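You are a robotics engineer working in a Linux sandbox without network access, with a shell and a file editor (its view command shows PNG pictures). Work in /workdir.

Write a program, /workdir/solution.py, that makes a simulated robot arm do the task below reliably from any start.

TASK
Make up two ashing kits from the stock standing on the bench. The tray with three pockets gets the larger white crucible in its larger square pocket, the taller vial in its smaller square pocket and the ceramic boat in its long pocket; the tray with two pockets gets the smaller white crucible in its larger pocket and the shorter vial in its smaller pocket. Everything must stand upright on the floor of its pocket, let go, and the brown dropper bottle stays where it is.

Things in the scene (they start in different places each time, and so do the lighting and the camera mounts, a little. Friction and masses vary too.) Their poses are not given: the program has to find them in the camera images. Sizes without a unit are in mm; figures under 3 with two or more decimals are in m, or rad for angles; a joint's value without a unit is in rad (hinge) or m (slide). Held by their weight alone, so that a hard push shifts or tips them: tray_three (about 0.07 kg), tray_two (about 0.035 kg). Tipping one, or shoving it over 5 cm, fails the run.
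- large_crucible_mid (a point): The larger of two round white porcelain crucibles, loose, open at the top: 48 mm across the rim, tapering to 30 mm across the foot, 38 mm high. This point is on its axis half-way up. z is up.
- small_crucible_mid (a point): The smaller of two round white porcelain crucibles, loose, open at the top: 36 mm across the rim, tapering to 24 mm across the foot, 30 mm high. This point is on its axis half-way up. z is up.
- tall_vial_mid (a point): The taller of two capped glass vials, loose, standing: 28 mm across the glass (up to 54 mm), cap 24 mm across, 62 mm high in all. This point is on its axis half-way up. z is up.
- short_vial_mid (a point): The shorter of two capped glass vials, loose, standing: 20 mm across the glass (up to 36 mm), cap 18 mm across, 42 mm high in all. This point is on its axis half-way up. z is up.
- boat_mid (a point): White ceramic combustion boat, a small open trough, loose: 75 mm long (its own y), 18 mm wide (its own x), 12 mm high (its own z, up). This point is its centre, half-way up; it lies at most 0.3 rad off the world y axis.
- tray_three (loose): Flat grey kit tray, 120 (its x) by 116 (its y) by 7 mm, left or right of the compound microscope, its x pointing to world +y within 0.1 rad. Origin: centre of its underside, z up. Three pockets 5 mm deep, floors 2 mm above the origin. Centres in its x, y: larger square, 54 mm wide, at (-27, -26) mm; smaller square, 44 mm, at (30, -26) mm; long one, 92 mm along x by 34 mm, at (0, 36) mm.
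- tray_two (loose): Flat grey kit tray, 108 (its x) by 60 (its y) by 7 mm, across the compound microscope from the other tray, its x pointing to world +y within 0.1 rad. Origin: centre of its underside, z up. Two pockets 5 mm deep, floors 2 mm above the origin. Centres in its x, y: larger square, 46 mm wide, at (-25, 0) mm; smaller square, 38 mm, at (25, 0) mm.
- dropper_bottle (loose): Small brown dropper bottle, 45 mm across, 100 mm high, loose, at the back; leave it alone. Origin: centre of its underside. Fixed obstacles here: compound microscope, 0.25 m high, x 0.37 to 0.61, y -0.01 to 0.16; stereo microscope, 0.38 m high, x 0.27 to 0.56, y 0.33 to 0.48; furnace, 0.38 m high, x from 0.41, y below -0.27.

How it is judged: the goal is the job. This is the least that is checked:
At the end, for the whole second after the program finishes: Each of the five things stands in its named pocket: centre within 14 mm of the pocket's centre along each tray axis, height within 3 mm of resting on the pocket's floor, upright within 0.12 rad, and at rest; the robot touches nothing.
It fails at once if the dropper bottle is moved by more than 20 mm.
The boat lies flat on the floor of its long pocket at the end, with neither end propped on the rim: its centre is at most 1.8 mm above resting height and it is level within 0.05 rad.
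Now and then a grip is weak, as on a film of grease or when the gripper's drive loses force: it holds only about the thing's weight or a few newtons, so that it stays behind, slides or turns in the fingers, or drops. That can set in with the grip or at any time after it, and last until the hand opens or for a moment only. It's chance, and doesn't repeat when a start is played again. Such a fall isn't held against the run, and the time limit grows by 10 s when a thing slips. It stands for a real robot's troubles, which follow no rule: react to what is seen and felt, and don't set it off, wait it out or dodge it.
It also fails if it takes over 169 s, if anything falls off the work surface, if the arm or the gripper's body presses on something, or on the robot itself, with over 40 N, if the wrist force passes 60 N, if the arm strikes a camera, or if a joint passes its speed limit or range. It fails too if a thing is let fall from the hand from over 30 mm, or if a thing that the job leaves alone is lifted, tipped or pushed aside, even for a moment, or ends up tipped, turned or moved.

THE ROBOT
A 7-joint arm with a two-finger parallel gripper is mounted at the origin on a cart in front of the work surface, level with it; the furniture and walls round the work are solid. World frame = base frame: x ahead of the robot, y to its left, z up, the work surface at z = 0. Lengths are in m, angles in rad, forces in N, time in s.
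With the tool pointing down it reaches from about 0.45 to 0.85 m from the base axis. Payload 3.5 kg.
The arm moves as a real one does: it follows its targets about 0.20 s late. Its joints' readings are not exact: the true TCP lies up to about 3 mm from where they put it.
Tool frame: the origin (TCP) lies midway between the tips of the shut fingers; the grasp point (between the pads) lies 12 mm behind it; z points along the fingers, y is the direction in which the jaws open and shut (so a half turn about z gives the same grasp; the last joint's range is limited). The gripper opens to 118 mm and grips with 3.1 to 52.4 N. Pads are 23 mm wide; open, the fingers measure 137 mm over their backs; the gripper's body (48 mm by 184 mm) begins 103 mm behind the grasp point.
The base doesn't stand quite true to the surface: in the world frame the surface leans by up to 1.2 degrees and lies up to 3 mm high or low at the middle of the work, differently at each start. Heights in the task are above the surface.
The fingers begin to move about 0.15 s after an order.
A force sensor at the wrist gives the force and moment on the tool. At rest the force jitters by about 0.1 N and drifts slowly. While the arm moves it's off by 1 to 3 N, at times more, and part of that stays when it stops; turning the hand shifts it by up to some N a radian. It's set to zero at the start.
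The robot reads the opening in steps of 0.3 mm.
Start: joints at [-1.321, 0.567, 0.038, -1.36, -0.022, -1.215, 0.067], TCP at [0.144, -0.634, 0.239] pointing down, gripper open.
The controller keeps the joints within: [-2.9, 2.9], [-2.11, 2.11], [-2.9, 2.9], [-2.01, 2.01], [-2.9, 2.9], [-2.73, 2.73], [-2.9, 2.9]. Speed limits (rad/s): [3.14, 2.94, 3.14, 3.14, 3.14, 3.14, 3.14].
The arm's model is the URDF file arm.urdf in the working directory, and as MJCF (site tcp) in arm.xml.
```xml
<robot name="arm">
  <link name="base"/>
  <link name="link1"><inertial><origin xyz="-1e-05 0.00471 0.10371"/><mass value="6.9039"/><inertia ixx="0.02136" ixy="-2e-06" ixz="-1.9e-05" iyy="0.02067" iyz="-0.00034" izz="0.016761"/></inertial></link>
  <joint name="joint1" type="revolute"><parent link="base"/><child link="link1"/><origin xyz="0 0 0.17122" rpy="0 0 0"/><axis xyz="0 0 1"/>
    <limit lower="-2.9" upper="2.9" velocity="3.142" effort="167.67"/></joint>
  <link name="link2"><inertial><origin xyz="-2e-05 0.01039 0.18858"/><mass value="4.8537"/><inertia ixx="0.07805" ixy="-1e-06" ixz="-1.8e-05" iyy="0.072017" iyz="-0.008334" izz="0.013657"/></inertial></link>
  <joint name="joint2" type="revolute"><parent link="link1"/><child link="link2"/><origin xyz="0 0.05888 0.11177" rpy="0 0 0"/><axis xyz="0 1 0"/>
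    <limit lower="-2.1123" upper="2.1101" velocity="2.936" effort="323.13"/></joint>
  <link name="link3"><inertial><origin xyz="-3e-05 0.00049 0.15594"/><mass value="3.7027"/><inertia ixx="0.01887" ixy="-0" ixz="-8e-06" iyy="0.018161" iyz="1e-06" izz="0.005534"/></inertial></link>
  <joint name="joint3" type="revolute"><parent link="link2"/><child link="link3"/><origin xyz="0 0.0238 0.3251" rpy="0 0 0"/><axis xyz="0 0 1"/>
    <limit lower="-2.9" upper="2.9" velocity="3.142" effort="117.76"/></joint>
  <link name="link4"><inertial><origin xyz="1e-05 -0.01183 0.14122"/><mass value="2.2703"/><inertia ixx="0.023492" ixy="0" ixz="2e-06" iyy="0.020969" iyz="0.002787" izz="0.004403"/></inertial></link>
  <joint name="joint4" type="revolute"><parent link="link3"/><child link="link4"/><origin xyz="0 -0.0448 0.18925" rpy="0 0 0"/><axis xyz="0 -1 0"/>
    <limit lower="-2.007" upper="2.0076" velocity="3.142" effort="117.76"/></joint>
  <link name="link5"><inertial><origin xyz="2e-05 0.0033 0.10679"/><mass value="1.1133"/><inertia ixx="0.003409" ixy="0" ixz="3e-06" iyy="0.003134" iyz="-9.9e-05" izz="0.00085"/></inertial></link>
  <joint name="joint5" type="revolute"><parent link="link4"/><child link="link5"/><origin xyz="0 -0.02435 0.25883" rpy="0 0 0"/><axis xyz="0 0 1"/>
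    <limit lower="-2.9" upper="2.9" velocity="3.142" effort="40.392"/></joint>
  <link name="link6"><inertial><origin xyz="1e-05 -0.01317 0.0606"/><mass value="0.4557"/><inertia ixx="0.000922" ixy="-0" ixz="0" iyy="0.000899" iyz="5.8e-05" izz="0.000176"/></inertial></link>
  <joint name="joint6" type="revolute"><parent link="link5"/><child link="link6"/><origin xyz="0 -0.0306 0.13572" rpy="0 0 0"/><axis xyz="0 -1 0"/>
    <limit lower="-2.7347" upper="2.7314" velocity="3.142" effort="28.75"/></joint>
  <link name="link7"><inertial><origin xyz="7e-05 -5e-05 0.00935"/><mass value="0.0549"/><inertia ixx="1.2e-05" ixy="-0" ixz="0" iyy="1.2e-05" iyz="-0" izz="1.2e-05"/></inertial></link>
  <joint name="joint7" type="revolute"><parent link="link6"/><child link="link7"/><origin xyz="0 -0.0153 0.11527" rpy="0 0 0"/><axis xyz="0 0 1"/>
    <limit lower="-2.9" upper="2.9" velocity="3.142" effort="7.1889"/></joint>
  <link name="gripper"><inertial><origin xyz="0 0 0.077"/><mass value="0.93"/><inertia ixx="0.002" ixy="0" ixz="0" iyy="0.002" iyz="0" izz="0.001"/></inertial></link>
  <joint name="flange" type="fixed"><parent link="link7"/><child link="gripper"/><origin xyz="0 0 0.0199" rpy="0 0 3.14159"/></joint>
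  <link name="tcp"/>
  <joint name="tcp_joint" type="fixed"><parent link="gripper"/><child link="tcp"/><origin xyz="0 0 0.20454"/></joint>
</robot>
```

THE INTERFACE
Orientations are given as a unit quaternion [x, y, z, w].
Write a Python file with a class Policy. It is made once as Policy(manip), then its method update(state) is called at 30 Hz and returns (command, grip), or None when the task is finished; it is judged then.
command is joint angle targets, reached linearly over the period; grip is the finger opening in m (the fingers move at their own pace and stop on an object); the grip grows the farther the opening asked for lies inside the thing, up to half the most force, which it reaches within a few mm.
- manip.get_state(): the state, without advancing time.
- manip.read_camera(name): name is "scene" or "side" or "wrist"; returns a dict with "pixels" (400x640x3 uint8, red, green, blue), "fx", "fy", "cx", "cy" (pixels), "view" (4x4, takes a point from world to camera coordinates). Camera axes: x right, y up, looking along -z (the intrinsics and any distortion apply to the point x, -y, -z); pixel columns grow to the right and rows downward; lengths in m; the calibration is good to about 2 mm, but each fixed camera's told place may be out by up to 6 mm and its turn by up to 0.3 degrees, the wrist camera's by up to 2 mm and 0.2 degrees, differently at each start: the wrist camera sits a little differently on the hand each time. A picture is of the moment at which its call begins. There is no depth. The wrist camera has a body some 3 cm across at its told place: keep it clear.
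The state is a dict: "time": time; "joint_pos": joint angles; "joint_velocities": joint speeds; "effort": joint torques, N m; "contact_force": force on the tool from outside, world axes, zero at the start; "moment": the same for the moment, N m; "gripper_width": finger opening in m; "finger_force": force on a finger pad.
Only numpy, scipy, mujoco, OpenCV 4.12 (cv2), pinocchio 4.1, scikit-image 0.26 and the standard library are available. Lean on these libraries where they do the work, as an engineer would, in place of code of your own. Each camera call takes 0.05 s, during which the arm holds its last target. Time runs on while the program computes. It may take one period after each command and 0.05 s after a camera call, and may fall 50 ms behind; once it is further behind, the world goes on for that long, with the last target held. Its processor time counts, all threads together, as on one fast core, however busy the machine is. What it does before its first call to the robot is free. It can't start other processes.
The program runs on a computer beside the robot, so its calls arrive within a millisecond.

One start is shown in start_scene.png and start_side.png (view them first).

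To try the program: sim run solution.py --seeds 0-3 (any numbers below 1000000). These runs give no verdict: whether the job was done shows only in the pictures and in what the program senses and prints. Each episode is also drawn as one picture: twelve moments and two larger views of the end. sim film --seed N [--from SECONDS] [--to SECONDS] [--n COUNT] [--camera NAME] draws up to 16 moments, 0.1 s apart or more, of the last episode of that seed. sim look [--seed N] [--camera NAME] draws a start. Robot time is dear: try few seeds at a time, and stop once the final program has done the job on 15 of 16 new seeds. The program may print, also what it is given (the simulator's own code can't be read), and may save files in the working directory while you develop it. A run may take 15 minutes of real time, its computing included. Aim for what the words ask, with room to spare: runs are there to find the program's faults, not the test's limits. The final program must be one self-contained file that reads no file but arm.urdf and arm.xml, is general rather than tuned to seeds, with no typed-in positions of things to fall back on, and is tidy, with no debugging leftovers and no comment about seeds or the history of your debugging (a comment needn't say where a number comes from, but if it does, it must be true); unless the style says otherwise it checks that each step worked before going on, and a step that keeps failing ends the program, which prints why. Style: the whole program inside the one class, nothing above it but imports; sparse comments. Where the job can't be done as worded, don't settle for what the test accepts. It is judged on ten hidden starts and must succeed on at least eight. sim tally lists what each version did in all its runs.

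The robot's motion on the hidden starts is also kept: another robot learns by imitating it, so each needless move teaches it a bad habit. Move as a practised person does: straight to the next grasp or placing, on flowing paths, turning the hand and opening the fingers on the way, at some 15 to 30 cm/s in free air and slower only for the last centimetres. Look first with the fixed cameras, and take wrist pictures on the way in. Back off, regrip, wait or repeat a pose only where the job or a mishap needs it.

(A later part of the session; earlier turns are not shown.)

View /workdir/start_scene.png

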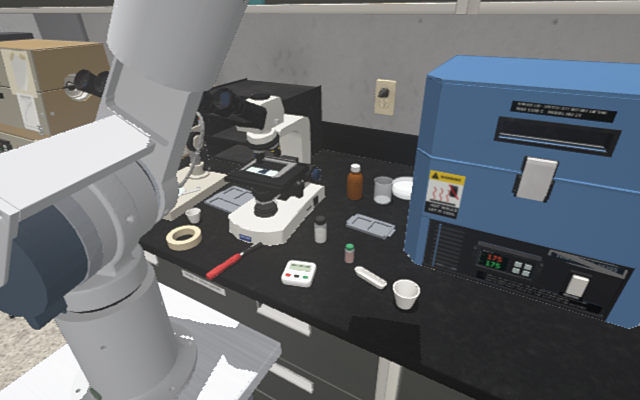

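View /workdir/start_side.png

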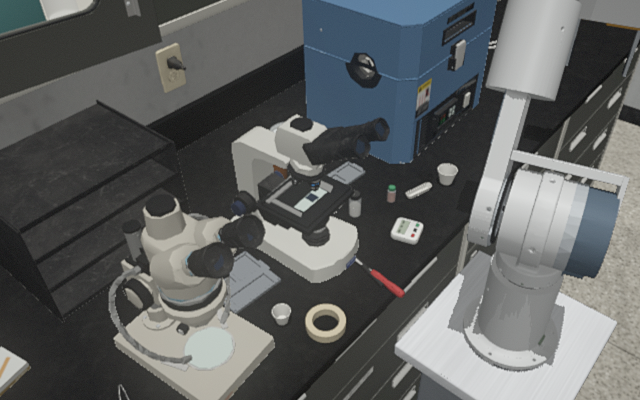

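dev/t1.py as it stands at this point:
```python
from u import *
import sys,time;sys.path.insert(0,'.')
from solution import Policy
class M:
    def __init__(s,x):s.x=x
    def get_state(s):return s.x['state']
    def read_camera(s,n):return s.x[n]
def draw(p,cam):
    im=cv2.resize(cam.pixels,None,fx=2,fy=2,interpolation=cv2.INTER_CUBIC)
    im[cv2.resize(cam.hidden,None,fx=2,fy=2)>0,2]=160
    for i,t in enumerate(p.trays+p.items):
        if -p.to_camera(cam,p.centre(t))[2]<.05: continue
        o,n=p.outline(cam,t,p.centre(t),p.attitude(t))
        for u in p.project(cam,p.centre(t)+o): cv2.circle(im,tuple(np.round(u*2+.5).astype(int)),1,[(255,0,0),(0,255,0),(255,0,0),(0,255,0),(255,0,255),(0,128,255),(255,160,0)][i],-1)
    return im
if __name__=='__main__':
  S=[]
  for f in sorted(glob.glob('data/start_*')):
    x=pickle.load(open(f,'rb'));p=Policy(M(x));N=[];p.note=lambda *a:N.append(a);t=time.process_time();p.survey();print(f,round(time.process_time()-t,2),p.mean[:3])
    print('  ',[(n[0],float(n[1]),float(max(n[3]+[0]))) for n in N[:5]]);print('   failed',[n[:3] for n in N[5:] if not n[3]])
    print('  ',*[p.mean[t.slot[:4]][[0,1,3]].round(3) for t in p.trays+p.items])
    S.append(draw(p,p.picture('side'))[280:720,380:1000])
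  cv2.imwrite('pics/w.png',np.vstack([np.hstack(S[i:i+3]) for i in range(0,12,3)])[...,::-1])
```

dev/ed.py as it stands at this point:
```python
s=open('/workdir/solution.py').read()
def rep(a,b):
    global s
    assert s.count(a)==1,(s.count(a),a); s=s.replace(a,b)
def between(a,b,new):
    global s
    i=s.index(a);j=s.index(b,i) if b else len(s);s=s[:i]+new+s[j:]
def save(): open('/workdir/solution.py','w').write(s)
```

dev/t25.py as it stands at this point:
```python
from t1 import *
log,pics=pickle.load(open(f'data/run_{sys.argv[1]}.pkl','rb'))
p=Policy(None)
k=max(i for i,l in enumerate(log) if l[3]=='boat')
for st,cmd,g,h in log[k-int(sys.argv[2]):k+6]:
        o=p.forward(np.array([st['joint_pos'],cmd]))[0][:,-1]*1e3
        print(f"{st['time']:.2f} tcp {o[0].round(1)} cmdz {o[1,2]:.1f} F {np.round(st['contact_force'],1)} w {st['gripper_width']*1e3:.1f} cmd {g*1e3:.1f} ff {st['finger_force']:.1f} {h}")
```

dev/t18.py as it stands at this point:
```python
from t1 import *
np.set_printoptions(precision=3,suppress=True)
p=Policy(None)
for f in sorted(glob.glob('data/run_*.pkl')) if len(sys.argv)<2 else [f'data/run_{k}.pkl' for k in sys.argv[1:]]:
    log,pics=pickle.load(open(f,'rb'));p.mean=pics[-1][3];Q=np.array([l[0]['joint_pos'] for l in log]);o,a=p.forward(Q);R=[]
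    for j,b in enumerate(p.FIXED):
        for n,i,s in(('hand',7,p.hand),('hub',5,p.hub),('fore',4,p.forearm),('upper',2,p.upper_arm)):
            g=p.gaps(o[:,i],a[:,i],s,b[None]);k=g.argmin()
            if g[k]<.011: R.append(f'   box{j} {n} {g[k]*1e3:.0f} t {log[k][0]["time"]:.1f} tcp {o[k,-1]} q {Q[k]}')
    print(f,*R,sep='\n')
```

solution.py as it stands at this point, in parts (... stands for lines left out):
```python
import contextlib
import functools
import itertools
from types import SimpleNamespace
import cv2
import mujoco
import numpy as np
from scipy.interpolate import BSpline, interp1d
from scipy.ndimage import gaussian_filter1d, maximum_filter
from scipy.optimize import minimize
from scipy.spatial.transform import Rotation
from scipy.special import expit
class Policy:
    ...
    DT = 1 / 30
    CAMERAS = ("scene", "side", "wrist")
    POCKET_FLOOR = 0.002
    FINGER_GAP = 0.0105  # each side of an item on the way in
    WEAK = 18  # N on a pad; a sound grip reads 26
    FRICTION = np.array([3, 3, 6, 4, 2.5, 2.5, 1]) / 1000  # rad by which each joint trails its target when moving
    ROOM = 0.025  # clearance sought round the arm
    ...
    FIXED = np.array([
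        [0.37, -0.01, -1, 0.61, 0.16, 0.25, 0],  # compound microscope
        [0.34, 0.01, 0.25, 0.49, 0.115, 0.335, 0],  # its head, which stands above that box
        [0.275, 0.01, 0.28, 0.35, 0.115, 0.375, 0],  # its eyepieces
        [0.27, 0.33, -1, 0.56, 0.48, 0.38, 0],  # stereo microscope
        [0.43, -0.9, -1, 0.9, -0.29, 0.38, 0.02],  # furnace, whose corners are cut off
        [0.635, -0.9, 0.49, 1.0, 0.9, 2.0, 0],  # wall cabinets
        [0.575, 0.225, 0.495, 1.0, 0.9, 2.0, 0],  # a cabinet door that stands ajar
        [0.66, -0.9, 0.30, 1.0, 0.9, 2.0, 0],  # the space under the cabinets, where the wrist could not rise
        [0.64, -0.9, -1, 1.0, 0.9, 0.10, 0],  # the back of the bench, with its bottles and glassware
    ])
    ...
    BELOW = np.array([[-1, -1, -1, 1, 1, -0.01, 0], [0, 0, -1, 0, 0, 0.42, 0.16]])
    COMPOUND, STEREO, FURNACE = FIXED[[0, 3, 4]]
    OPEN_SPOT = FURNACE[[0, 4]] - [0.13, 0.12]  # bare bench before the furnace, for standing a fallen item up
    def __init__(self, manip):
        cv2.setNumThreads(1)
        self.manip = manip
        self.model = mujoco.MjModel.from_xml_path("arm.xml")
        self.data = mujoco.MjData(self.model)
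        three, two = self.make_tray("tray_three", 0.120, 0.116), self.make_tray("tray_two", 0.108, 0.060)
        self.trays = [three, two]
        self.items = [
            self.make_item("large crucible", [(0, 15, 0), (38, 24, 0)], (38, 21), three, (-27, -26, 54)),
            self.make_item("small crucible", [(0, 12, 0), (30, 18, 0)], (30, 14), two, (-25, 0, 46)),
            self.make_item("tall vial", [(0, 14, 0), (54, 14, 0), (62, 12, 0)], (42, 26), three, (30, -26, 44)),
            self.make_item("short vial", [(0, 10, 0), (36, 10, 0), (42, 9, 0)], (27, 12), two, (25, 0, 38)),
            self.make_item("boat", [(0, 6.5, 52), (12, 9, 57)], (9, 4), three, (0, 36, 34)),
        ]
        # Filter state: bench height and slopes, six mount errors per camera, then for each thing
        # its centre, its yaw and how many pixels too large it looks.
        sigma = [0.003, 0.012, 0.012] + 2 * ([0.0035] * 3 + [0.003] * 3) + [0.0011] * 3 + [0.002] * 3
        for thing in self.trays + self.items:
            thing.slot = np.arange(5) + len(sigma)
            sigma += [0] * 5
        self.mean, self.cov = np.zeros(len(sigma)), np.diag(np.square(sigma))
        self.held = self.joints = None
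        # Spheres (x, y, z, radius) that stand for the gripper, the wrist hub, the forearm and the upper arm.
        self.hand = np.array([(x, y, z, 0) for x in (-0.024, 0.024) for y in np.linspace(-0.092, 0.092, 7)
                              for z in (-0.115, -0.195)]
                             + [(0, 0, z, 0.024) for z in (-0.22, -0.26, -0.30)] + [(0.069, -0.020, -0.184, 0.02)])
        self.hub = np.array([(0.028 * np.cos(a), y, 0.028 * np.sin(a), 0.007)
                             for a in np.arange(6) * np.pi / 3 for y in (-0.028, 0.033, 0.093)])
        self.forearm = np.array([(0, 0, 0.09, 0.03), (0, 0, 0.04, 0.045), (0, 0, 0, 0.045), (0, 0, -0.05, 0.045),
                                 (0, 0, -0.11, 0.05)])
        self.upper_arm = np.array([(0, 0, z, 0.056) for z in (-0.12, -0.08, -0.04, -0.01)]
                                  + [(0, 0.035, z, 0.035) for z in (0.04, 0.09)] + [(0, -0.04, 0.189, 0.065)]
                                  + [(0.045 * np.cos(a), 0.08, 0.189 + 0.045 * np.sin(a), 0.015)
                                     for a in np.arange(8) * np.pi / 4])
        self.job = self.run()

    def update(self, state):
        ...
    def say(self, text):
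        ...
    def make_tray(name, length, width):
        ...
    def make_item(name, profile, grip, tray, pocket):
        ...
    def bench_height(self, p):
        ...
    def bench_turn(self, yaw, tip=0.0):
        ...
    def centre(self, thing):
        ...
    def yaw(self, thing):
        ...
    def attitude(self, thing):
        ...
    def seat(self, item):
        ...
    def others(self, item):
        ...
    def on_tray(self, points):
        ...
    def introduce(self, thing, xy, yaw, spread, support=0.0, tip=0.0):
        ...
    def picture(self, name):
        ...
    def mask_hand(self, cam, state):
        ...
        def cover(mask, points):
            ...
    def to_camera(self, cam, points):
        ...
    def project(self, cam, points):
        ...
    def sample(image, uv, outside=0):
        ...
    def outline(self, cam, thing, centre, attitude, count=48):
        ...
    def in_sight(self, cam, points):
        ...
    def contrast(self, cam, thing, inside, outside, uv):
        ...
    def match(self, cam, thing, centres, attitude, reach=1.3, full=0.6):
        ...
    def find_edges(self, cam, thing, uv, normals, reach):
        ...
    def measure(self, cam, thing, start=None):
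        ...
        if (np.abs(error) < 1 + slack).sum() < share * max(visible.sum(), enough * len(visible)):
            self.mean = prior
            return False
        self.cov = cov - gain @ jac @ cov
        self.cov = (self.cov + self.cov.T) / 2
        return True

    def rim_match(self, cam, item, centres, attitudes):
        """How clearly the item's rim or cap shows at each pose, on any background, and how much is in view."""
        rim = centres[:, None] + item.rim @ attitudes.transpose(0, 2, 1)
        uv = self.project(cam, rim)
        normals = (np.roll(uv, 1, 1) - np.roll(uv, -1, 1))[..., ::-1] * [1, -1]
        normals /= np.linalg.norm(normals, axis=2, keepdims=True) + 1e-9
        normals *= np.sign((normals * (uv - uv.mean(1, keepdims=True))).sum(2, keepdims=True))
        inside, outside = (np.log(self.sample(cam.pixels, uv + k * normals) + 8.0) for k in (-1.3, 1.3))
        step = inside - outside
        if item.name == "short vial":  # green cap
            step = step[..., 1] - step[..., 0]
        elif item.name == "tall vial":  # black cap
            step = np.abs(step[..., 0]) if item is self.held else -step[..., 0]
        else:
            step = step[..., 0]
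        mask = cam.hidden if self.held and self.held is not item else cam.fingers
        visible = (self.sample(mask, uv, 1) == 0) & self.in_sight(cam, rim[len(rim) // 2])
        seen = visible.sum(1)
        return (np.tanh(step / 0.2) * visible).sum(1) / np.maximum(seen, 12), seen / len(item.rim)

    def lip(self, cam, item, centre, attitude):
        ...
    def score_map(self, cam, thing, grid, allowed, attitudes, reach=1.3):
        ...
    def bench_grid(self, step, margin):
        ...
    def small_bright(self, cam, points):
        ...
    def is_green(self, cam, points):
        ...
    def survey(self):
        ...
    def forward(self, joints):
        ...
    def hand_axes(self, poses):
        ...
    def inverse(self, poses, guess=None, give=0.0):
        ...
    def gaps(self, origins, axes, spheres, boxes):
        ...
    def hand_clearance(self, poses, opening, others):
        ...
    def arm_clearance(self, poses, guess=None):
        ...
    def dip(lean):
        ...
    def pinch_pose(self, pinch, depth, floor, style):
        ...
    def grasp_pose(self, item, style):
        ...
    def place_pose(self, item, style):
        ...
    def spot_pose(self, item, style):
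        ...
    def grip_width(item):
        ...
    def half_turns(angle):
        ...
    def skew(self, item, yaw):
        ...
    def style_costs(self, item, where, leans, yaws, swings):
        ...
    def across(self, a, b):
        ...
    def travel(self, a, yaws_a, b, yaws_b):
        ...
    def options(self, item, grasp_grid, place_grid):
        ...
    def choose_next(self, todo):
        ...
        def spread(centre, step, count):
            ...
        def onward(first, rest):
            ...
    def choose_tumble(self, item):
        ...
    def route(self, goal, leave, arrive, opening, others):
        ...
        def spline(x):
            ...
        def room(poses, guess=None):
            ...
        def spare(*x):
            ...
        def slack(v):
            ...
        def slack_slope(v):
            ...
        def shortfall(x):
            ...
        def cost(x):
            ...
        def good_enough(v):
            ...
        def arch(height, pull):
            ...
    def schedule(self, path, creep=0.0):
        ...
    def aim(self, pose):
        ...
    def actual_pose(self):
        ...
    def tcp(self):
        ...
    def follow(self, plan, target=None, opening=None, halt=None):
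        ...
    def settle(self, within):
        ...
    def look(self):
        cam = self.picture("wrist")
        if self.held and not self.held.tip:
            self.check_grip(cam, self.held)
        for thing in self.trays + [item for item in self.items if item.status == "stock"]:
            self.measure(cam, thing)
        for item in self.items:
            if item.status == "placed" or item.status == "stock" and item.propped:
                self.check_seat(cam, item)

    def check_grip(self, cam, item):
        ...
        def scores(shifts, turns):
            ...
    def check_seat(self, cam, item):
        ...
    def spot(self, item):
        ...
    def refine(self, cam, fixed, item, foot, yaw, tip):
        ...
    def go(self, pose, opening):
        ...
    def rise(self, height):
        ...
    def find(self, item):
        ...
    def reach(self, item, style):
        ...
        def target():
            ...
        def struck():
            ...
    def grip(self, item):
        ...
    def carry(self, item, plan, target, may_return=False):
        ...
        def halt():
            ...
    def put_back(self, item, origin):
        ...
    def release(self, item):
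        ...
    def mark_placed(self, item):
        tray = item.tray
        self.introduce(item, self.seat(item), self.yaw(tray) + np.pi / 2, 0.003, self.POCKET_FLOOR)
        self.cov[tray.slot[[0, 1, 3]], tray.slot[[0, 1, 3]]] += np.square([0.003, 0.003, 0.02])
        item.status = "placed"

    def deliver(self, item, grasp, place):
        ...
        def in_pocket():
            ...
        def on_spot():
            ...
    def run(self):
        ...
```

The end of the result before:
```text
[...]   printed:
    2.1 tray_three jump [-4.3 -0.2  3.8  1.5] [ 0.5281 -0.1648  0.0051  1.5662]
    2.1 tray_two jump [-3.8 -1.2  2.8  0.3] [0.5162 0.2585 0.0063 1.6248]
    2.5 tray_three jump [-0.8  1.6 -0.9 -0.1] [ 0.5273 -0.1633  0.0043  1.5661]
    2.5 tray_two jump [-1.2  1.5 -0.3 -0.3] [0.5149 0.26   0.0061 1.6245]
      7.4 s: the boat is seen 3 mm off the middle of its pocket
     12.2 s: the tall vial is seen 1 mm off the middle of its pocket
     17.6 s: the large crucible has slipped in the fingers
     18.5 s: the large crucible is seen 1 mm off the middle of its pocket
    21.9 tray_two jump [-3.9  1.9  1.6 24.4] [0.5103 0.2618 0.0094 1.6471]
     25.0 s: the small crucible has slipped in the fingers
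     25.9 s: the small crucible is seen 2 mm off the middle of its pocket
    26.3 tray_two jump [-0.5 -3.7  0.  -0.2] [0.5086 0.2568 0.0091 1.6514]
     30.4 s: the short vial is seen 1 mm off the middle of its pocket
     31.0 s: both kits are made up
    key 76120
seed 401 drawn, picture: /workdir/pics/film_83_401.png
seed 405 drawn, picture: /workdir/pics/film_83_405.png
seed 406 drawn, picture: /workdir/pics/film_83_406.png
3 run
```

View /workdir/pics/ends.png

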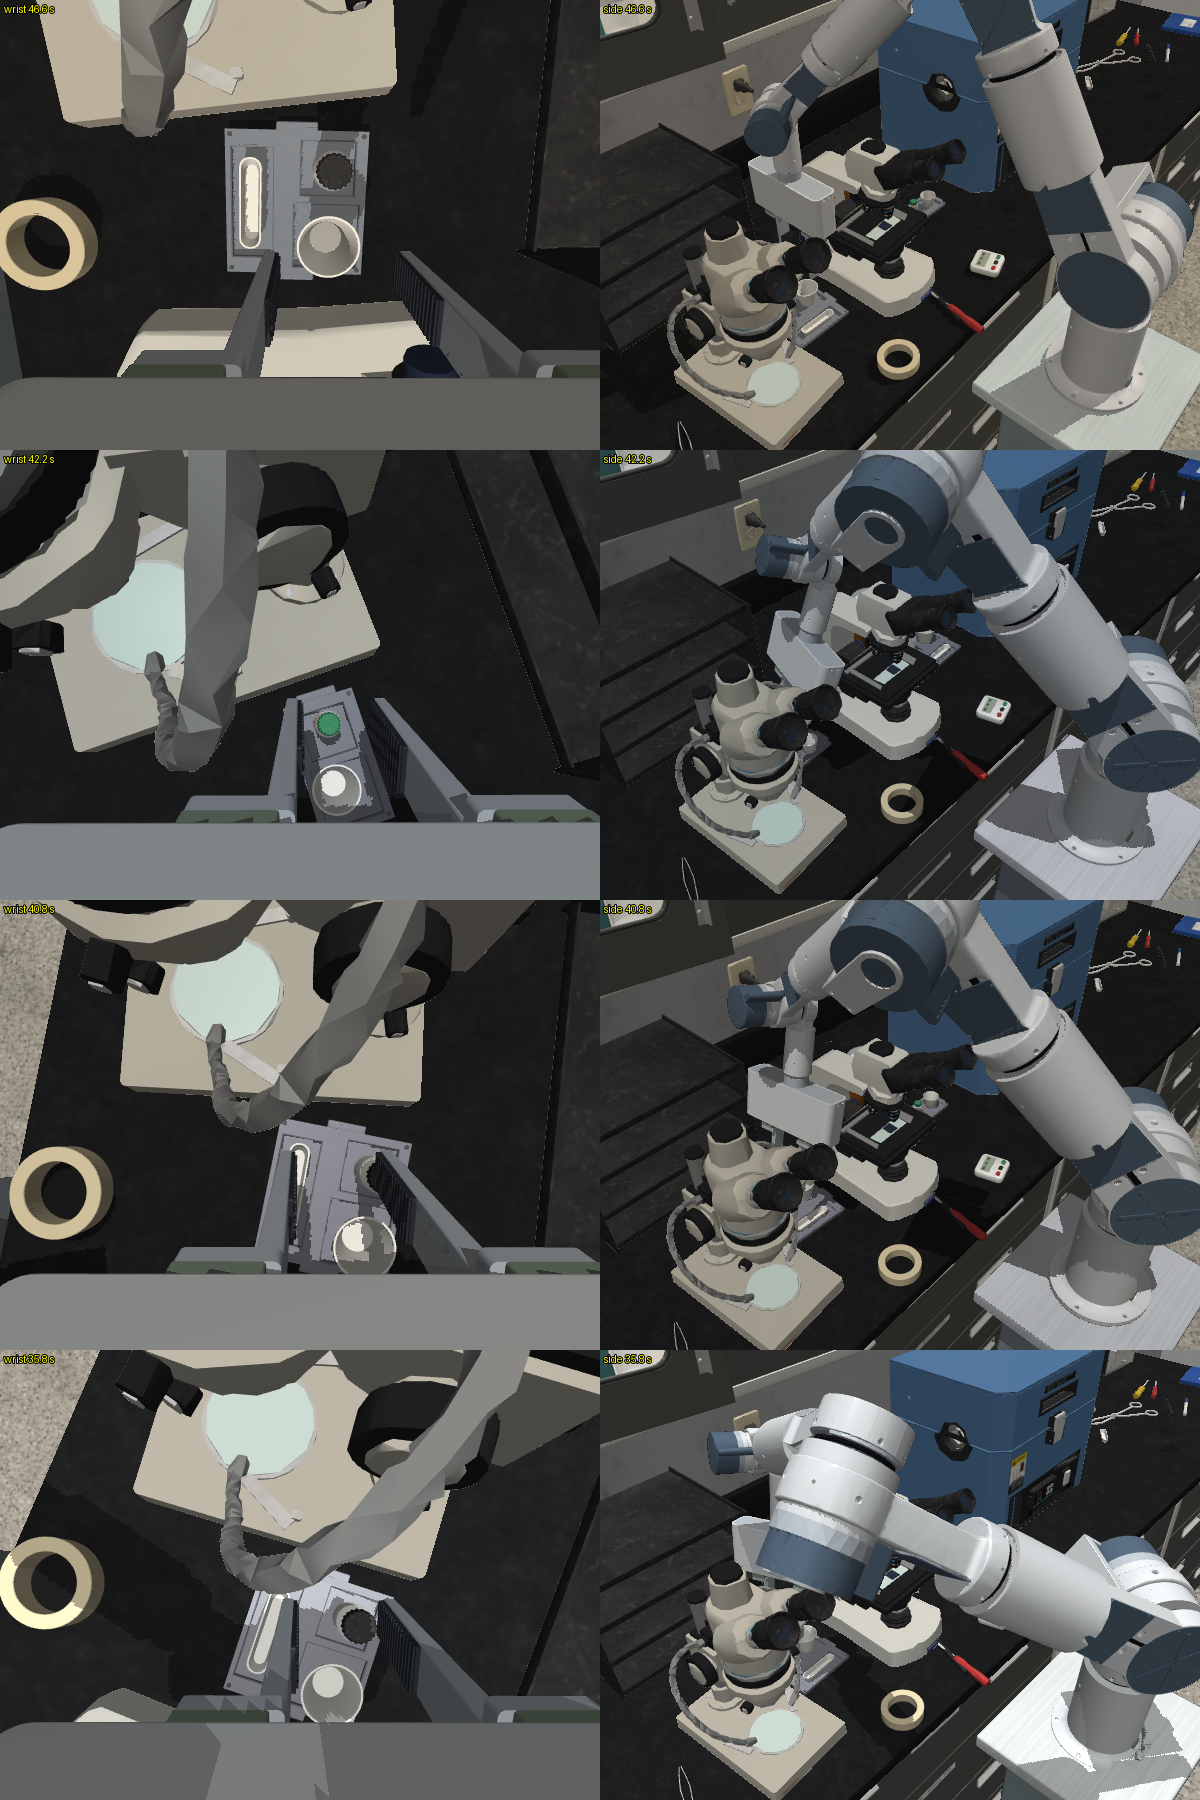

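```bash
cd /workdir && cat > dev/t27.py <<'EOF'
from t1 import *
class Rep:
    def get_state(s): return s.cur[1]
    def read_camera(s,n):
        if n!='wrist': return [x for x in s.pics[:2] if x[0]==n][0][2]
        return s.cur[2]
def go(f,verbose=False):
    log,pics=pickle.load(open(f,'rb'));m=Rep();m.pics=pics;m.cur=pics[0];p=Policy(m);p.state=pics[0][1];p.survey();out=[f]
    H=[];prev=None;first=[p.mean[t.slot[:4]].copy() for t in p.trays];sd=[np.sqrt(p.cov[t.slot[:4],t.slot[:4]]) for t in p.trays];cnt=[0,0];s=['','']
    for k,x in enumerate(pics[2:-3]):
        if x[0]!='wrist': continue
        m.cur=x;p.held=None
        if x[4]:
            it=p.held=[i for i in p.items if i.name==x[4][0]][0];it.offset,it.turn,it.status=x[4][1],x[4][2],'held'
        if prev and not p.held:
            j=p.trays.index(prev.tray);H.append((prev.name,j,p.mean[prev.tray.slot[:4]].copy(),cnt[j]));p.mark_placed(prev);prev.status='seated';cnt[j]=0;s[0]+='|';s[1]+='|'
        prev=p.held;cam=p.picture('wrist')
        for t in p.trays+[i for i in p.items if i.status=='stock']:
            ok=p.measure(cam,t)
            if t.kind=='tray':
                j=p.trays.index(t);cnt[j]+=ok;s[j]+='#' if ok else '.'
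                if verbose and np.linalg.norm(cam.tcp[:2]-p.centre(t)[:2])<.15: print(k+2,round(x[1]['time'],1),t.name,ok,p.mean[t.slot[:4]],np.sqrt(p.cov[t.slot[:4],t.slot[:4]])*1e3)
    fin=[p.mean[t.slot[:4]] for t in p.trays]
    for j in (0,1): out.append(f"  {p.trays[j].name[5:]:5s} y{fin[j][1]:+.2f} survey err {((first[j]-fin[j])*1e3).round(1)} sd {(sd[j]*1e3).round(1)} {s[j]}  "+' '.join(f"{n[:5]}:{c}:{np.linalg.norm((e-fin[j])[:2])*1e3:.1f}" for n,i,e,c in H if i==j))
    return '\n'.join(out)
if __name__=='__main__':
    if len(sys.argv)>1: print(go(f'data/run_{sys.argv[1]}.pkl',True))
    else:
        from multiprocessing import Pool
        for o in Pool(4).map(go,sorted(glob.glob('data/run_*.pkl'))):print(o)
EOF
sed -i 's/p.trays.index(\([a-z.]*\))/int(\1 is p.trays[1])/g' dev/t27.py; export OMP_NUM_THREADS=1; python3 dev/t27.py; python3 dev/t27.py 28574
```

```text
data/run_11772.pkl
  three y-0.15 survey err [ 7.1 -2.2 -1.7  4.4] sd [4.1 3.4 2.7 9.9] ..#..####|###...|##...  large:5:4.9 boat:3:1.6
  two   y+0.25 survey err [ 3.6 -0.7 -1.9  0.5] sd [ 3.9  3.4  2.8 16.2] .........|......|.....  
data/run_28574.pkl
  three y-0.16 survey err [-4.  -4.  -0.4 -5.9] sd [ 4.8  3.6  2.8 10.6] ..#..###|###.........|.......#####|..####|###..####...|..  tall :4:1.8 large:8:1.6 boat:4:0.9
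  two   y+0.25 survey err [ -8.   10.4   1.4 -19.5] sd [ 3.9  3.4  2.7 23.2] ........|............|##...###....|......|.......####.|..  small:0:13.9 short:9:0.0
data/run_29600.pkl
  three y-0.16 survey err [-0.3 -0.7 -1.6 -4.3] sd [ 4.   3.4  2.6 10.1] .....#####|######|######|##..####...|......|.  large:5:0.5 tall :6:0.7 boat:6:0.5
  two   y+0.25 survey err [-1.   0.8 -0.6  0.1] sd [ 3.8  3.3  2.7 16.9] ..........|......|......|......####.|.#####|#  short:4:0.5 small:5:0.3
data/run_30752.pkl
  three y-0.16 survey err [0.5 3.8 0.4 9.6] sd [ 4.1  3.4  2.6 10.8] ......####|##.##......  boat:4:0.6
  two   y+0.24 survey err [ 2.6 -0.9 -0.6  7.4] sd [ 3.8  3.3  2.7 13.8] ..........|......#####  
data/run_31102.pkl
  three y+0.24 survey err [ 6.5  2.5 -0.8  6.8] sd [ 3.9  3.3  2.7 12. ] .......#####|#######|####........|......|.......###.|.  tall :5:0.7 large:7:0.4 boat:7:0.0
  two   y-0.16 survey err [ 5.9  0.6 -3.7  1.8] sd [ 4.   3.4  2.7 12.4] ..#.#####...|.......|....#...####|######|########...|.  small:11:0.7 short:6:0.4
data/run_3561.pkl
  three y+0.25 survey err [ 2.6  2.2 -3.9 -6.6] sd [ 3.9  3.3  2.7 12. ] .....|.....#####|#.######...|....|....|.......###.|#####......#####|#  tall :0:2.5 tall :5:1.0 boat:10:1.4 large:10:0.1
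  two   y-0.15 survey err [ 3.5  1.3 -3.2 11.2] sd [ 4.   3.4  2.6 13.1] ..#..|######....|......#####|####|####|##.#####...|...##########...|.  short:12:1.0 small:4:1.4 small:4:1.2
data/run_49635.pkl
  three y+0.25 survey err [ 1.2  4.4 -0.3  5.1] sd [ 3.8  3.3  2.7 13.9] .......#####|####......####.|#######...|....|............|........|......  large:5:0.7 boat:8:0.7
  two   y-0.16 survey err [ 2.6  4.1 -2.9 10.1] sd [ 4.   3.4  2.7 13.9] ..#..###....|...##..##......|.....#####|##..|..........##|....####|##..##  short:13:0.5 small:2:0.3 small:2:2.2 small:4:0.3
data/run_53860.pkl
  three y+0.24 survey err [-0.7  0.2 -2.3  5.6] sd [ 3.8  3.3  2.7 10.8] ........####|#  boat:4:0.3
  two   y-0.15 survey err [-0.8  1.8 -3.2  0.6] sd [ 4.   3.4  2.7 13.6] .....####...|.  
data/run_56970.pkl
  three y-0.16 survey err [ 2.   1.2 -2.9  1. ] sd [ 4.1  3.4  2.6 10.9] .....###....|.....|....#####|######|####..#####|.  boat:8:0.6 tall :6:0.7 large:9:0.0
  two   y+0.25 survey err [-0.2  1.9 -2.1 -2.1] sd [ 3.8  3.3  2.7 12.9] ........###.|.####|####.....|......|...........|.  short:3:0.6 small:4:0.7
data/run_6216.pkl
  three y+0.25 survey err [ 0.4 -0.7 -3.4  6.7] sd [ 3.9  3.3  2.7 11.3] .........|.......|........#...|#####......#####|##..##|#.  large:1:3.2 tall :10:0.9 boat:4:0.6
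  two   y-0.16 survey err [ 3.3 -1.8 -3.2 -3.6] sd [ 4.1  3.4  2.7 12.8] ......###|.#.#...|##.#.##.....|................|......|..  small:3:0.7 short:2:2.5
data/run_76120.pkl
  three y-0.16 survey err [ 5.4 -2.1 -4.4 -1.4] sd [4.1 3.4 2.7 9.6] .....#####|#.....#|##.#...#|#....#.....|......|..  boat:5:1.3 tall :2:0.8 large:4:0.8
  two   y+0.26 survey err [ 11.4   3.5  -5.2 -27.3] sd [ 3.9  3.4  2.8 21. ] ..........|.......|........|......#####|.##...|..  small:5:4.4 short:2:0.0
data/run_80142.pkl
  three y-0.16 survey err [ 5.2  3.4 -3.5 -7.2] sd [ 4.1  3.4  2.6 10.5] ..#.#..####|########...|............#|######|##.###|#####......|.....##  large:6:0.6 boat:9:0.8 tall :6:0.7 large:5:0.9
  two   y+0.24 survey err [  5.4   6.6  -1.9 -24.4] sd [ 3.8  3.3  2.7 17. ] ...........|......#####|##...####....|......|......|......#####|.####..  small:5:0.6 short:11:0.1
data/run_8908.pkl
  three y-0.16 survey err [ 0.7  2.3 -2.5 -0.8] sd [4.1 3.4 2.6 9.9] .....####|##..#.|#.#...|#....##.....|.....|....  large:4:1.5 boat:3:1.4 tall :2:1.4
  two   y+0.25 survey err [ 0.2  3.4 -1.9  5.5] sd [ 3.8  3.3  2.7 14.5] .........|......|......|........####|...#.|.#.#  small:4:1.6 short:1:2.9
data/run_9045.pkl
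  three y+0.25 survey err [ -8.9   3.9  -2.2 103.1] sd [ 5.2  4.8  2.9 30.6] .........|......|...........|.###.......####|###..#|...#  large:0:12.0 boat:7:0.7 tall :4:0.4
  two   y-0.15 survey err [ 5.1  0.3 -5.1 -5.6] sd [ 4.2  3.4  2.7 12.9] ..#..####|#.##.#|###.###....|...####.#......|......|....  short:5:0.5 small:4:0.8
data/run_92035.pkl
  three y-0.15 survey err [ 2.6 -3.9 -0.8  1.6] sd [ 4.1  3.4  2.7 10. ] ..#..###....|.........##|###.#  boat:6:0.6
  two   y+0.25 survey err [ 2.1 -3.3 -1.2  8.7] sd [ 3.8  3.3  2.7 15. ] .......#####|########...|.....  small:5:1.5
data/run_97925.pkl
  three y-0.15 survey err [ 1.3  1.4 -4.2 -4.9] sd [ 4.3  3.4  2.7 13.5] .....####...|......|....#....#|###.#|#.#...|#  tall :6:0.5 boat:4:0.6 large:2:2.0
  two   y+0.24 survey err [ -1.    0.7  -2.  -12.9] sd [ 3.8  3.3  2.7 12.7] ........####|.##...|####......|.....|......|.  small:4:2.2 short:2:2.7
8 4.8 tray_three True [ 0.5399 -0.1564  0.0036  1.6438] [0.8773 0.8299 1.2934 2.826 ]
9 5.2 tray_three True [ 0.5402 -0.1566  0.0033  1.6436] [0.8075 0.7979 1.2617 3.4358]
10 7.5 tray_three True [ 0.5399 -0.1573  0.0031  1.6437] [0.8878 0.8787 1.217  3.519 ]
11 7.8 tray_three True [ 0.5399 -0.157   0.003   1.6417] [0.8083 0.8041 1.218  3.5648]
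12 8.3 tray_three True [ 0.5392 -0.157   0.0029  1.6448] [0.7202 0.7986 1.2186 4.2296]
13 8.8 tray_three False [ 0.5392 -0.157   0.0029  1.6448] [0.7202 0.7986 1.2186 4.2296]
14 10.3 tray_three False [ 0.5391 -0.1576  0.0031  1.6445] [0.639  0.7267 1.2159 4.2242]
15 10.7 tray_three False [ 0.5391 -0.1576  0.0031  1.6445] [0.639  0.7267 1.2159 4.2242]
16 11.1 tray_three False [ 0.5391 -0.1576  0.0031  1.6445] [0.639  0.7267 1.2159 4.2242]
18 11.9 tray_two False [0.4974 0.2644 0.0159 1.6155] [ 1.6685  1.5378  1.6844 23.069 ]
19 12.3 tray_two False [0.4975 0.2643 0.0161 1.6153] [ 1.6505  1.5196  1.6747 23.0677]
20 12.7 tray_two False [0.4976 0.2642 0.0164 1.6147] [ 1.6433  1.5128  1.6594 23.0645]
21 13.0 tray_two False [0.4977 0.2641 0.0164 1.6146] [ 1.6402  1.5093  1.6291 23.0555]
22 15.8 tray_two True [0.5055 0.2543 0.0134 1.6411] [0.7459 0.8792 1.4005 3.7525]
23 16.1 tray_two True [0.5054 0.2539 0.0131 1.6411] [0.6558 0.7267 1.3687 3.8275]
24 16.4 tray_two False [0.5054 0.2539 0.0132 1.6411] [0.6552 0.7265 1.3662 3.8272]
25 16.7 tray_two False [0.5054 0.2538 0.0132 1.6411] [0.6543 0.7244 1.3652 3.8257]
27 18.8 tray_two True [0.5052 0.2535 0.0129 1.6377] [0.6731 0.722  1.3486 4.5132]
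28 19.2 tray_two True [0.506  0.253  0.0122 1.6378] [0.6815 0.7277 1.3055 5.6186]
30 20.1 tray_three True [ 0.5389 -0.1588  0.0028  1.6411] [0.6772 0.7127 1.1483 4.7148]
31 20.5 tray_three True [ 0.539  -0.1591  0.0027  1.6396] [0.6407 0.6428 1.1406 3.9032]
32 20.9 tray_three True [ 0.539  -0.159   0.0027  1.6389] [0.593  0.5835 1.1444 3.2806]
33 21.4 tray_three True [ 0.5389 -0.1589  0.0028  1.6396] [0.5637 0.5558 1.1381 3.6281]
34 23.0 tray_three False [ 0.5388 -0.1589  0.0028  1.6395] [ 3.0515  3.0502  1.1376 20.3252]
35 23.3 tray_three False [ 0.5388 -0.1589  0.0028  1.6394] [ 3.0513  3.0502  1.1375 20.3249]
36 23.6 tray_three True [ 0.5374 -0.1584  0.0029  1.6395] [0.6785 0.7008 1.1176 2.7205]
37 23.9 tray_three True [ 0.5373 -0.1584  0.0027  1.6408] [0.635  0.609  1.1016 2.8444]
38 25.5 tray_three True [ 0.5378 -0.1581  0.0026  1.6406] [0.5977 0.578  1.0833 2.6645]
39 26.0 tray_three True [ 0.5382 -0.1582  0.0025  1.642 ] [0.5701 0.5674 1.0764 2.7683]
40 27.1 tray_three True [ 0.5385 -0.1583  0.0025  1.6415] [0.6698 0.6865 1.0551 2.2137]
41 27.4 tray_three True [ 0.5382 -0.1584  0.0025  1.6408] [0.5676 0.5834 1.0515 2.5449]
42 27.8 tray_three True [ 0.538  -0.1587  0.0026  1.6421] [0.7001 0.5757 1.0442 4.3715]
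45 30.2 tray_three True [ 0.5375 -0.158   0.0023  1.642 ] [0.6194 0.5763 1.0088 4.6302]
46 30.6 tray_three True [ 0.5375 -0.1576  0.0022  1.6459] [0.5872 0.5751 1.0067 4.1102]
49 32.0 tray_two True [0.5058 0.2527 0.0108 1.6421] [0.5607 0.6196 1.1774 4.7273]
50 32.4 tray_two True [0.5058 0.2529 0.0108 1.6397] [0.5491 0.5714 1.1766 5.635 ]
51 32.9 tray_two False [0.5058 0.2529 0.0108 1.6397] [0.5491 0.5714 1.1766 5.635 ]
52 34.9 tray_two False [0.5058 0.2529 0.0108 1.6397] [ 3.0498  3.0539  1.1766 20.7787]
53 35.6 tray_two False [0.5058 0.2529 0.0108 1.6397] [ 3.0498  3.0539  1.1766 20.7787]
data/run_28574.pkl
  three y-0.16 survey err [-4.  -4.  -0.4 -5.9] sd [ 4.8  3.6  2.8 10.6] ..#..###|###.........|.......#####|..####|###..####...|..  tall :4:1.8 large:8:1.6 boat:4:0.9
  two   y+0.25 survey err [ -8.   10.4   1.4 -19.5] sd [ 3.9  3.4  2.7 23.2] ........|............|##...###....|......|.......####.|..  small:0:13.9 short:9:0.0
```

```bash
cd /workdir && cat > dev/t28.py <<'EOF'
from t27 import *
ims=[]
for key,j,ks in ((28574,1,(18,19,20,21)),(9045,0,(7,8,9,10)),(6216,0,(26,27,28,29)),(8908,1,(32,33,34,36))):
    log,pics=pickle.load(open(f'data/run_{key}.pkl','rb'));m=Rep();m.pics=pics;m.cur=pics[0];p=Policy(m);p.state=pics[0][1];p.survey()
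    if key==9045: ks=[k for k,x in enumerate(pics) if x[4] and x[4][0]=='large crucible'][-4:]
    if key==6216: ks=[k for k,x in enumerate(pics) if x[4] and x[4][0]=='large crucible'][-4:]
    if key==8908: ks=[k for k,x in enumerate(pics) if x[4] and x[4][0]=='short vial'][-4:]
    row=[]
    for k in ks:
        x=m.cur=pics[k];p.mean=x[3].copy();p.held=None
        if x[4]: it=p.held=[i for i in p.items if i.name==x[4][0]][0];it.offset,it.turn=x[4][1:]
        cam=p.picture('wrist');t=p.trays[j];im=cv2.cvtColor(np.clip(cam.pixels*1.5,0,255).astype(np.uint8),cv2.COLOR_RGB2BGR)
        off,n=p.outline(cam,t,p.centre(t),p.attitude(t));uv=p.project(cam,p.centre(t)+off);vis=p.sample(cam.hidden,uv[None],1)[0]==0;s=p.in_sight(cam,p.centre(t)+off)
        for u,a,b in zip(uv,vis,s):cv2.circle(im,tuple(u.astype(int)),1,(0,255,0) if a and b else (0,0,255) if b else (255,0,255),-1)
        row.append(im[20:360,130:560])
    ims.append(np.hstack(row))
cv2.imwrite('pics/o.png',np.vstack(ims))
EOF
python3 dev/t28.py; sed -n 205,218p solution.py
```

View /workdir/pics/o.png

```text
        return p[..., :2] / np.maximum(-p[..., 2:], 0.01) * [cam.fx, -cam.fy] + [cam.cx, cam.cy]

    @staticmethod
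    def sample(image, uv, outside=0):
        uv = uv.astype(np.float32)
        return cv2.remap(image, uv, None, cv2.INTER_LINEAR, borderValue=outside)

    def outline(self, cam, thing, centre, attitude, count=48):
        """Points along the silhouette, as offsets from the centre, and their outward image normals."""
        uv = self.project(cam, centre + thing.points @ attitude.T)
        hull = cv2.convexHull(uv.astype(np.float32), returnPoints=False)[:, 0]
        hull = np.append(hull, hull[0])
        edge = np.diff(uv[hull], axis=0)
        length = np.hypot(*edge.T) + 1e-9
Traceback (most recent call last):
  File "/workdir/dev/t28.py", line 17, in <module>
    cv2.imwrite('pics/o.png',np.vstack(ims))
                             ~~~~~~~~~^^^^^
ValueError: all the input array dimensions except for the concatenation axis must match exactly, but along dimension 1, the array at index 0 has size 1720 and the array at index 3 has size 860
```

```text
The path /workdir/pics/o.png does not exist. Please provide a valid path.
```

```bash
cd /workdir && sed -i "s/if key==8908: ks=.*/if key==8908: ks=[k for k,x in enumerate(pics) if x[4] and x[4][0]=='small crucible'][-2:]+[k for k,x in enumerate(pics) if x[4] and x[4][0]=='short vial'][-2:]/" dev/t28.py && python3 dev/t28.py
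```

View /workdir/pics/o.png

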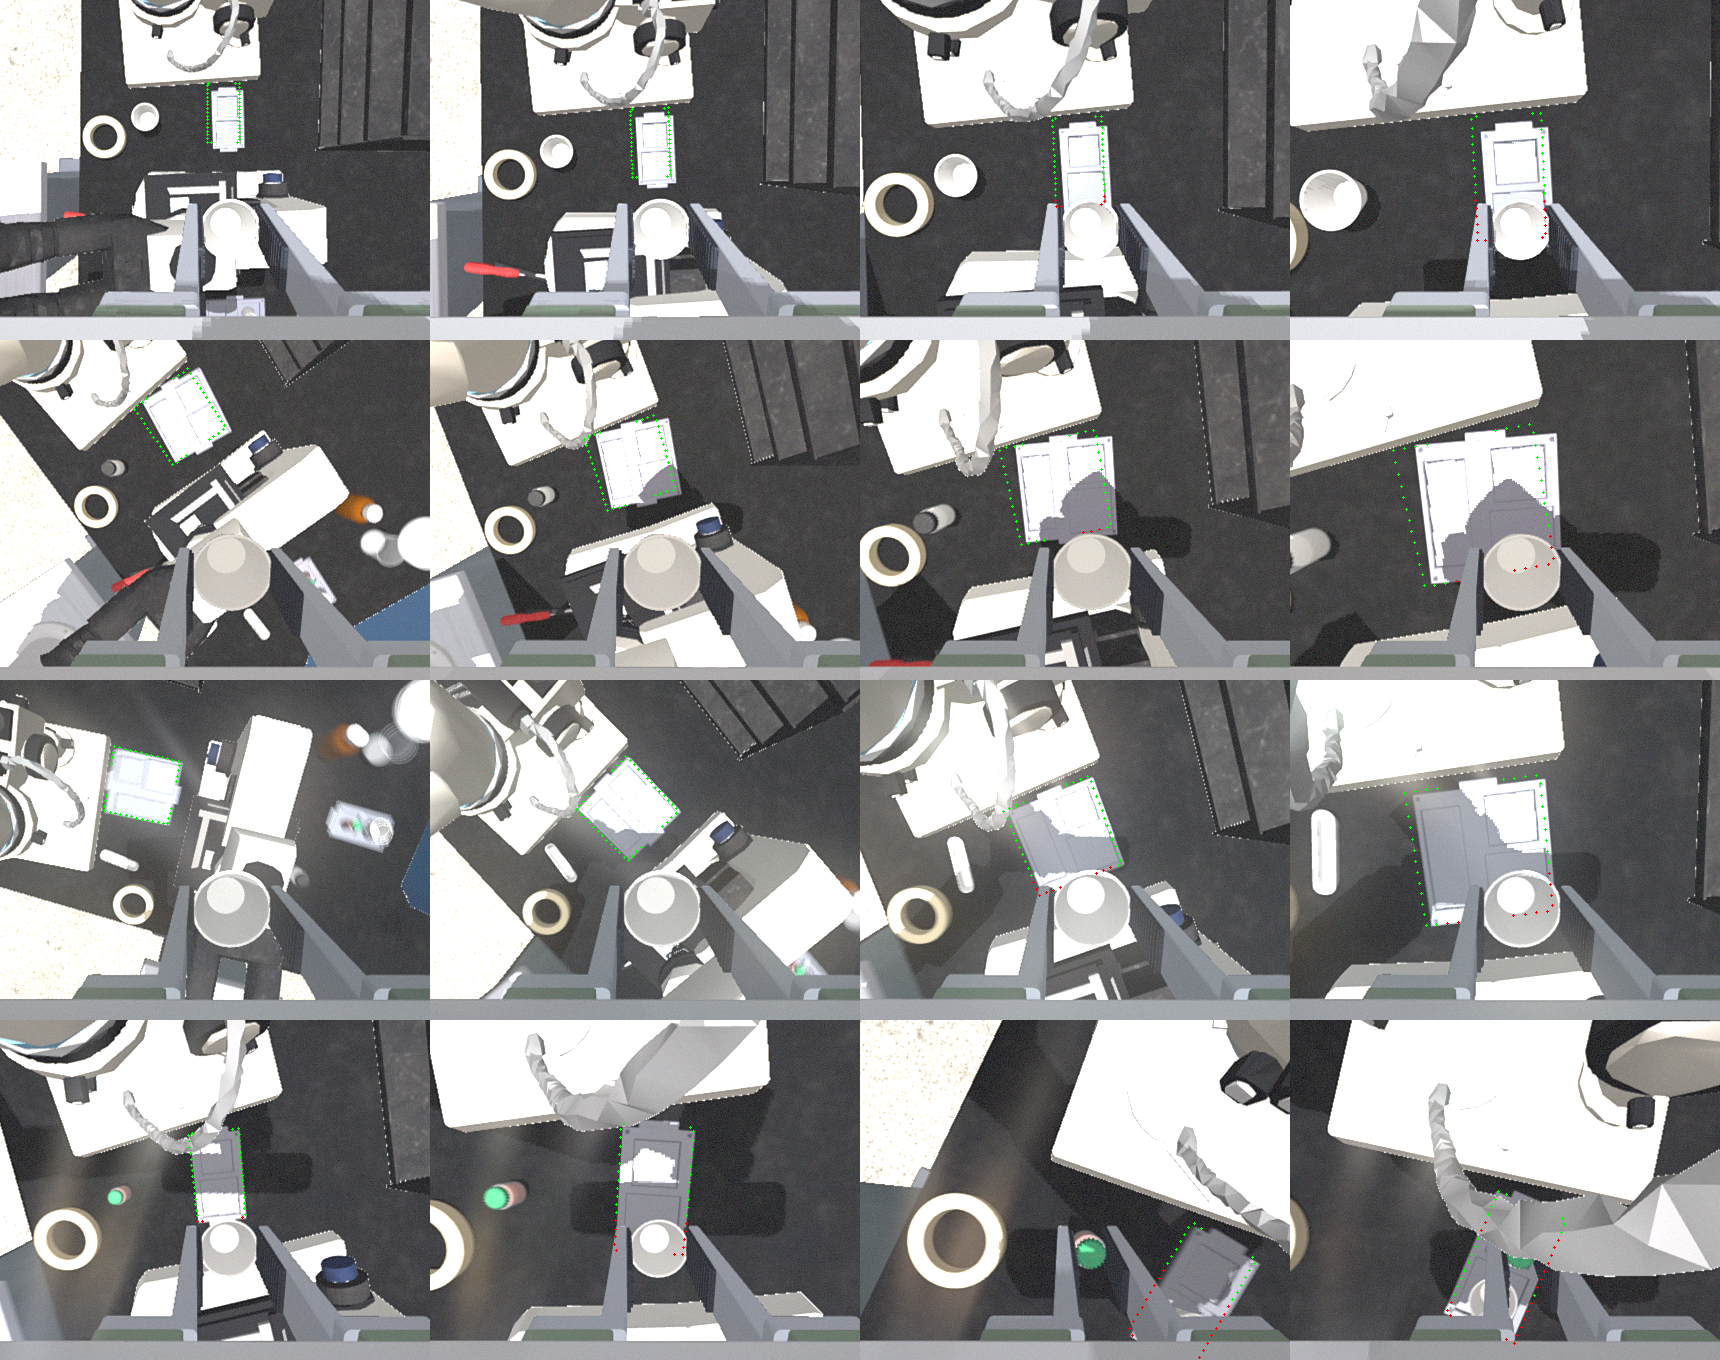

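```bash
cd /workdir && cp solution.py dev/v10.py && cat > dev/e1.py <<'EOF'
from ed import *
rep('''    def rim_match(self''','''    def loosen(self, thing, spread, turn):
        at = thing.slot[[0, 1, 3]]
        self.cov[at, at] += np.square([spread, spread, turn])

    def track(self, cam, thing):
        """Measures a thing. If it is not where it is expected, looks for it a little farther off."""
        if self.measure(cam, thing):
            return True
        cov = self.cov.copy()
        self.loosen(thing, 0.006, 0.06)
        found = self.measure(cam, thing)
        self.cov = self.cov if found else cov
        return found

    def rim_match(self''')
rep('''        self.cov[tray.slot[[0, 1, 3]], tray.slot[[0, 1, 3]]] += np.square([0.003, 0.003, 0.02])
''','''        self.loosen(tray, 0.002, 0.02)
''')
rep('''            self.measure(cam, thing)
        for item in self.items:''','''            self.track(cam, thing)
        for item in self.items:''')
save()
EOF
python3 dev/e1.py; sed -i 's/ok=p.measure(cam,t)/ok=p.track(cam,t)/' dev/t27.py; export OMP_NUM_THREADS=1; python3 dev/t27.py | sed 's/sd \[[^]]*\]//' | grep -v data
```

```text
  three y-0.15 survey err [ 3.2 -2.8 -1.8  2.7]  ..#..####|###..#|###.#  large:5:2.2 boat:4:0.8
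  two   y+0.25 survey err [ 3.7 -0.7 -1.9  0.4]  .........|......|.....  
  three y-0.16 survey err [-4.2 -4.2 -0.2 -5.7]  ..#..###|###.........|.......#####|..####|###..####...|..  tall :4:1.6 large:8:1.7 boat:4:1.1
  two   y+0.25 survey err [ -7.9  10.2   2.3 -19.9]  ........|.......#####|###.####....|......|.......####.|..  small:5:11.1 short:11:0.0
  three y-0.16 survey err [-0.3 -0.8 -1.8 -4.8]  ..#..#####|######|######|##..####...|......|.  large:6:0.5 tall :6:0.8 boat:6:0.5
  two   y+0.25 survey err [-0.9  0.8 -0.6 -0.2]  ..........|......|......|......####.|.#####|#  short:4:0.5 small:5:0.3
  three y-0.16 survey err [0.5 3.8 0.4 9.6]  ......####|##.##......  boat:4:0.6
  two   y+0.24 survey err [ 2.6 -0.9 -0.6  7.4]  ..........|......#####  
  three y+0.24 survey err [ 6.5  2.5 -0.8  6.8]  .......#####|#######|####........|......|.......###.|.  tall :5:0.7 large:7:0.4 boat:7:0.0
  two   y-0.16 survey err [ 5.9  0.6 -3.7  1.7]  ..#.#####...|.......|....#...####|######|########...|.  small:11:0.7 short:6:0.4
  three y+0.25 survey err [ 2.6  2.2 -3.9 -6.6]  .....|.....#####|#.######...|....|....|.......###.|#####......#####|#  tall :0:2.5 tall :5:0.9 boat:10:1.4 large:10:0.1
  two   y-0.15 survey err [ 3.5  1.3 -3.2 11.3]  ..#..|######....|......#####|####|####|##.#####...|...##########...|.  short:12:1.0 small:4:1.4 small:4:1.2
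  three y+0.25 survey err [ 1.2  4.4 -0.4  5. ]  .......#####|####......####.|#######...|....|............|........|......  large:5:0.7 boat:8:0.7
  two   y-0.16 survey err [ 2.6  4.1 -3.  10.1]  ..#..###....|...##..##......|.....#####|##..|..........##|....####|##..##  short:13:0.5 small:2:0.3 small:2:2.1 small:4:0.3
  three y+0.24 survey err [-0.7  0.2 -2.3  5.7]  ........####|#  boat:4:0.2
  two   y-0.15 survey err [-0.8  1.8 -3.2  0.6]  .....####...|.  
  three y-0.16 survey err [ 2.1  1.2 -2.9  0.9]  .....###....|.....|....#####|######|####..#####|.  boat:8:0.7 tall :6:0.7 large:9:0.0
  two   y+0.25 survey err [-0.2  1.9 -2.1 -2. ]  ........###.|.####|####.....|......|...........|.  short:3:0.6 small:4:0.7
  three y+0.25 survey err [ 0.8 -0.8 -2.4  5.4]  .........|.......|........####|#####......#####|##....|#.  large:4:1.6 tall :10:0.7 boat:2:0.4
  two   y-0.16 survey err [  2.1  -5.   -3.8 -22.2]  .....####|.#.##.#|##.####.....|................|......|..  small:4:4.5 short:4:1.9
  three y-0.16 survey err [ 5.1 -1.8 -4.3 -2.2]  .....#####|##....#|##.#..##|#....#.....|......|..  boat:5:1.6 tall :3:1.2 large:5:0.6
  two   y+0.26 survey err [ 11.2   3.4  -5.2 -26.4]  ..........|.......|........|......#####|.##...|..  small:5:4.3 short:2:0.0
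  three y-0.16 survey err [ 5.1  3.4 -3.4 -7.2]  ..#.#..####|########...|............#|######|######|#####......|.....##  large:6:0.6 boat:9:0.8 tall :6:0.7 large:6:0.9
  two   y+0.24 survey err [  5.4   6.6  -1.8 -24.4]  ...........|......#####|#########....|......|......|......#####|.####..  small:5:0.6 short:14:0.1
  three y-0.15 survey err [ 1.7 -1.4 -2.7  8.5]  .....####|##...#|#.#.##|##....#.....|.....|....  large:4:4.7 boat:3:3.0 tall :4:4.4
  two   y+0.25 survey err [ 0.4  4.3 -1.2  4.8]  .........|......|......|........####|.....|.#.#  small:4:2.0 short:0:2.0
  three y+0.25 survey err [ -8.9   3.4  -2.9 102.8]  .........|......|......#####|####......#####|###..#|...#  large:5:1.2 boat:9:0.5 tall :4:0.6
  two   y-0.15 survey err [ 4.  -0.8 -6.2 -5.7]  ..#..####|#.####|#######....|...######......|......|....  short:5:1.6 small:5:2.2
  three y-0.15 survey err [ 2.1 -3.8 -1.   1.4]  ..#..###....|.........##|#####  boat:6:1.1
  two   y+0.25 survey err [ 2.1 -3.3 -1.2  8.5]  .......#####|########...|.....  small:5:1.5
  three y-0.15 survey err [ 0.   1.1 -4.4 -4.5]  .....####...|......|....#....#|#####|#.##.#|#  tall :6:0.1 boat:5:1.0 large:4:0.8
  two   y+0.24 survey err [ -2.    0.5  -1.7 -13.6]  ........####|..#...|####......|.....|......|.  small:4:2.3 short:1:3.2
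```

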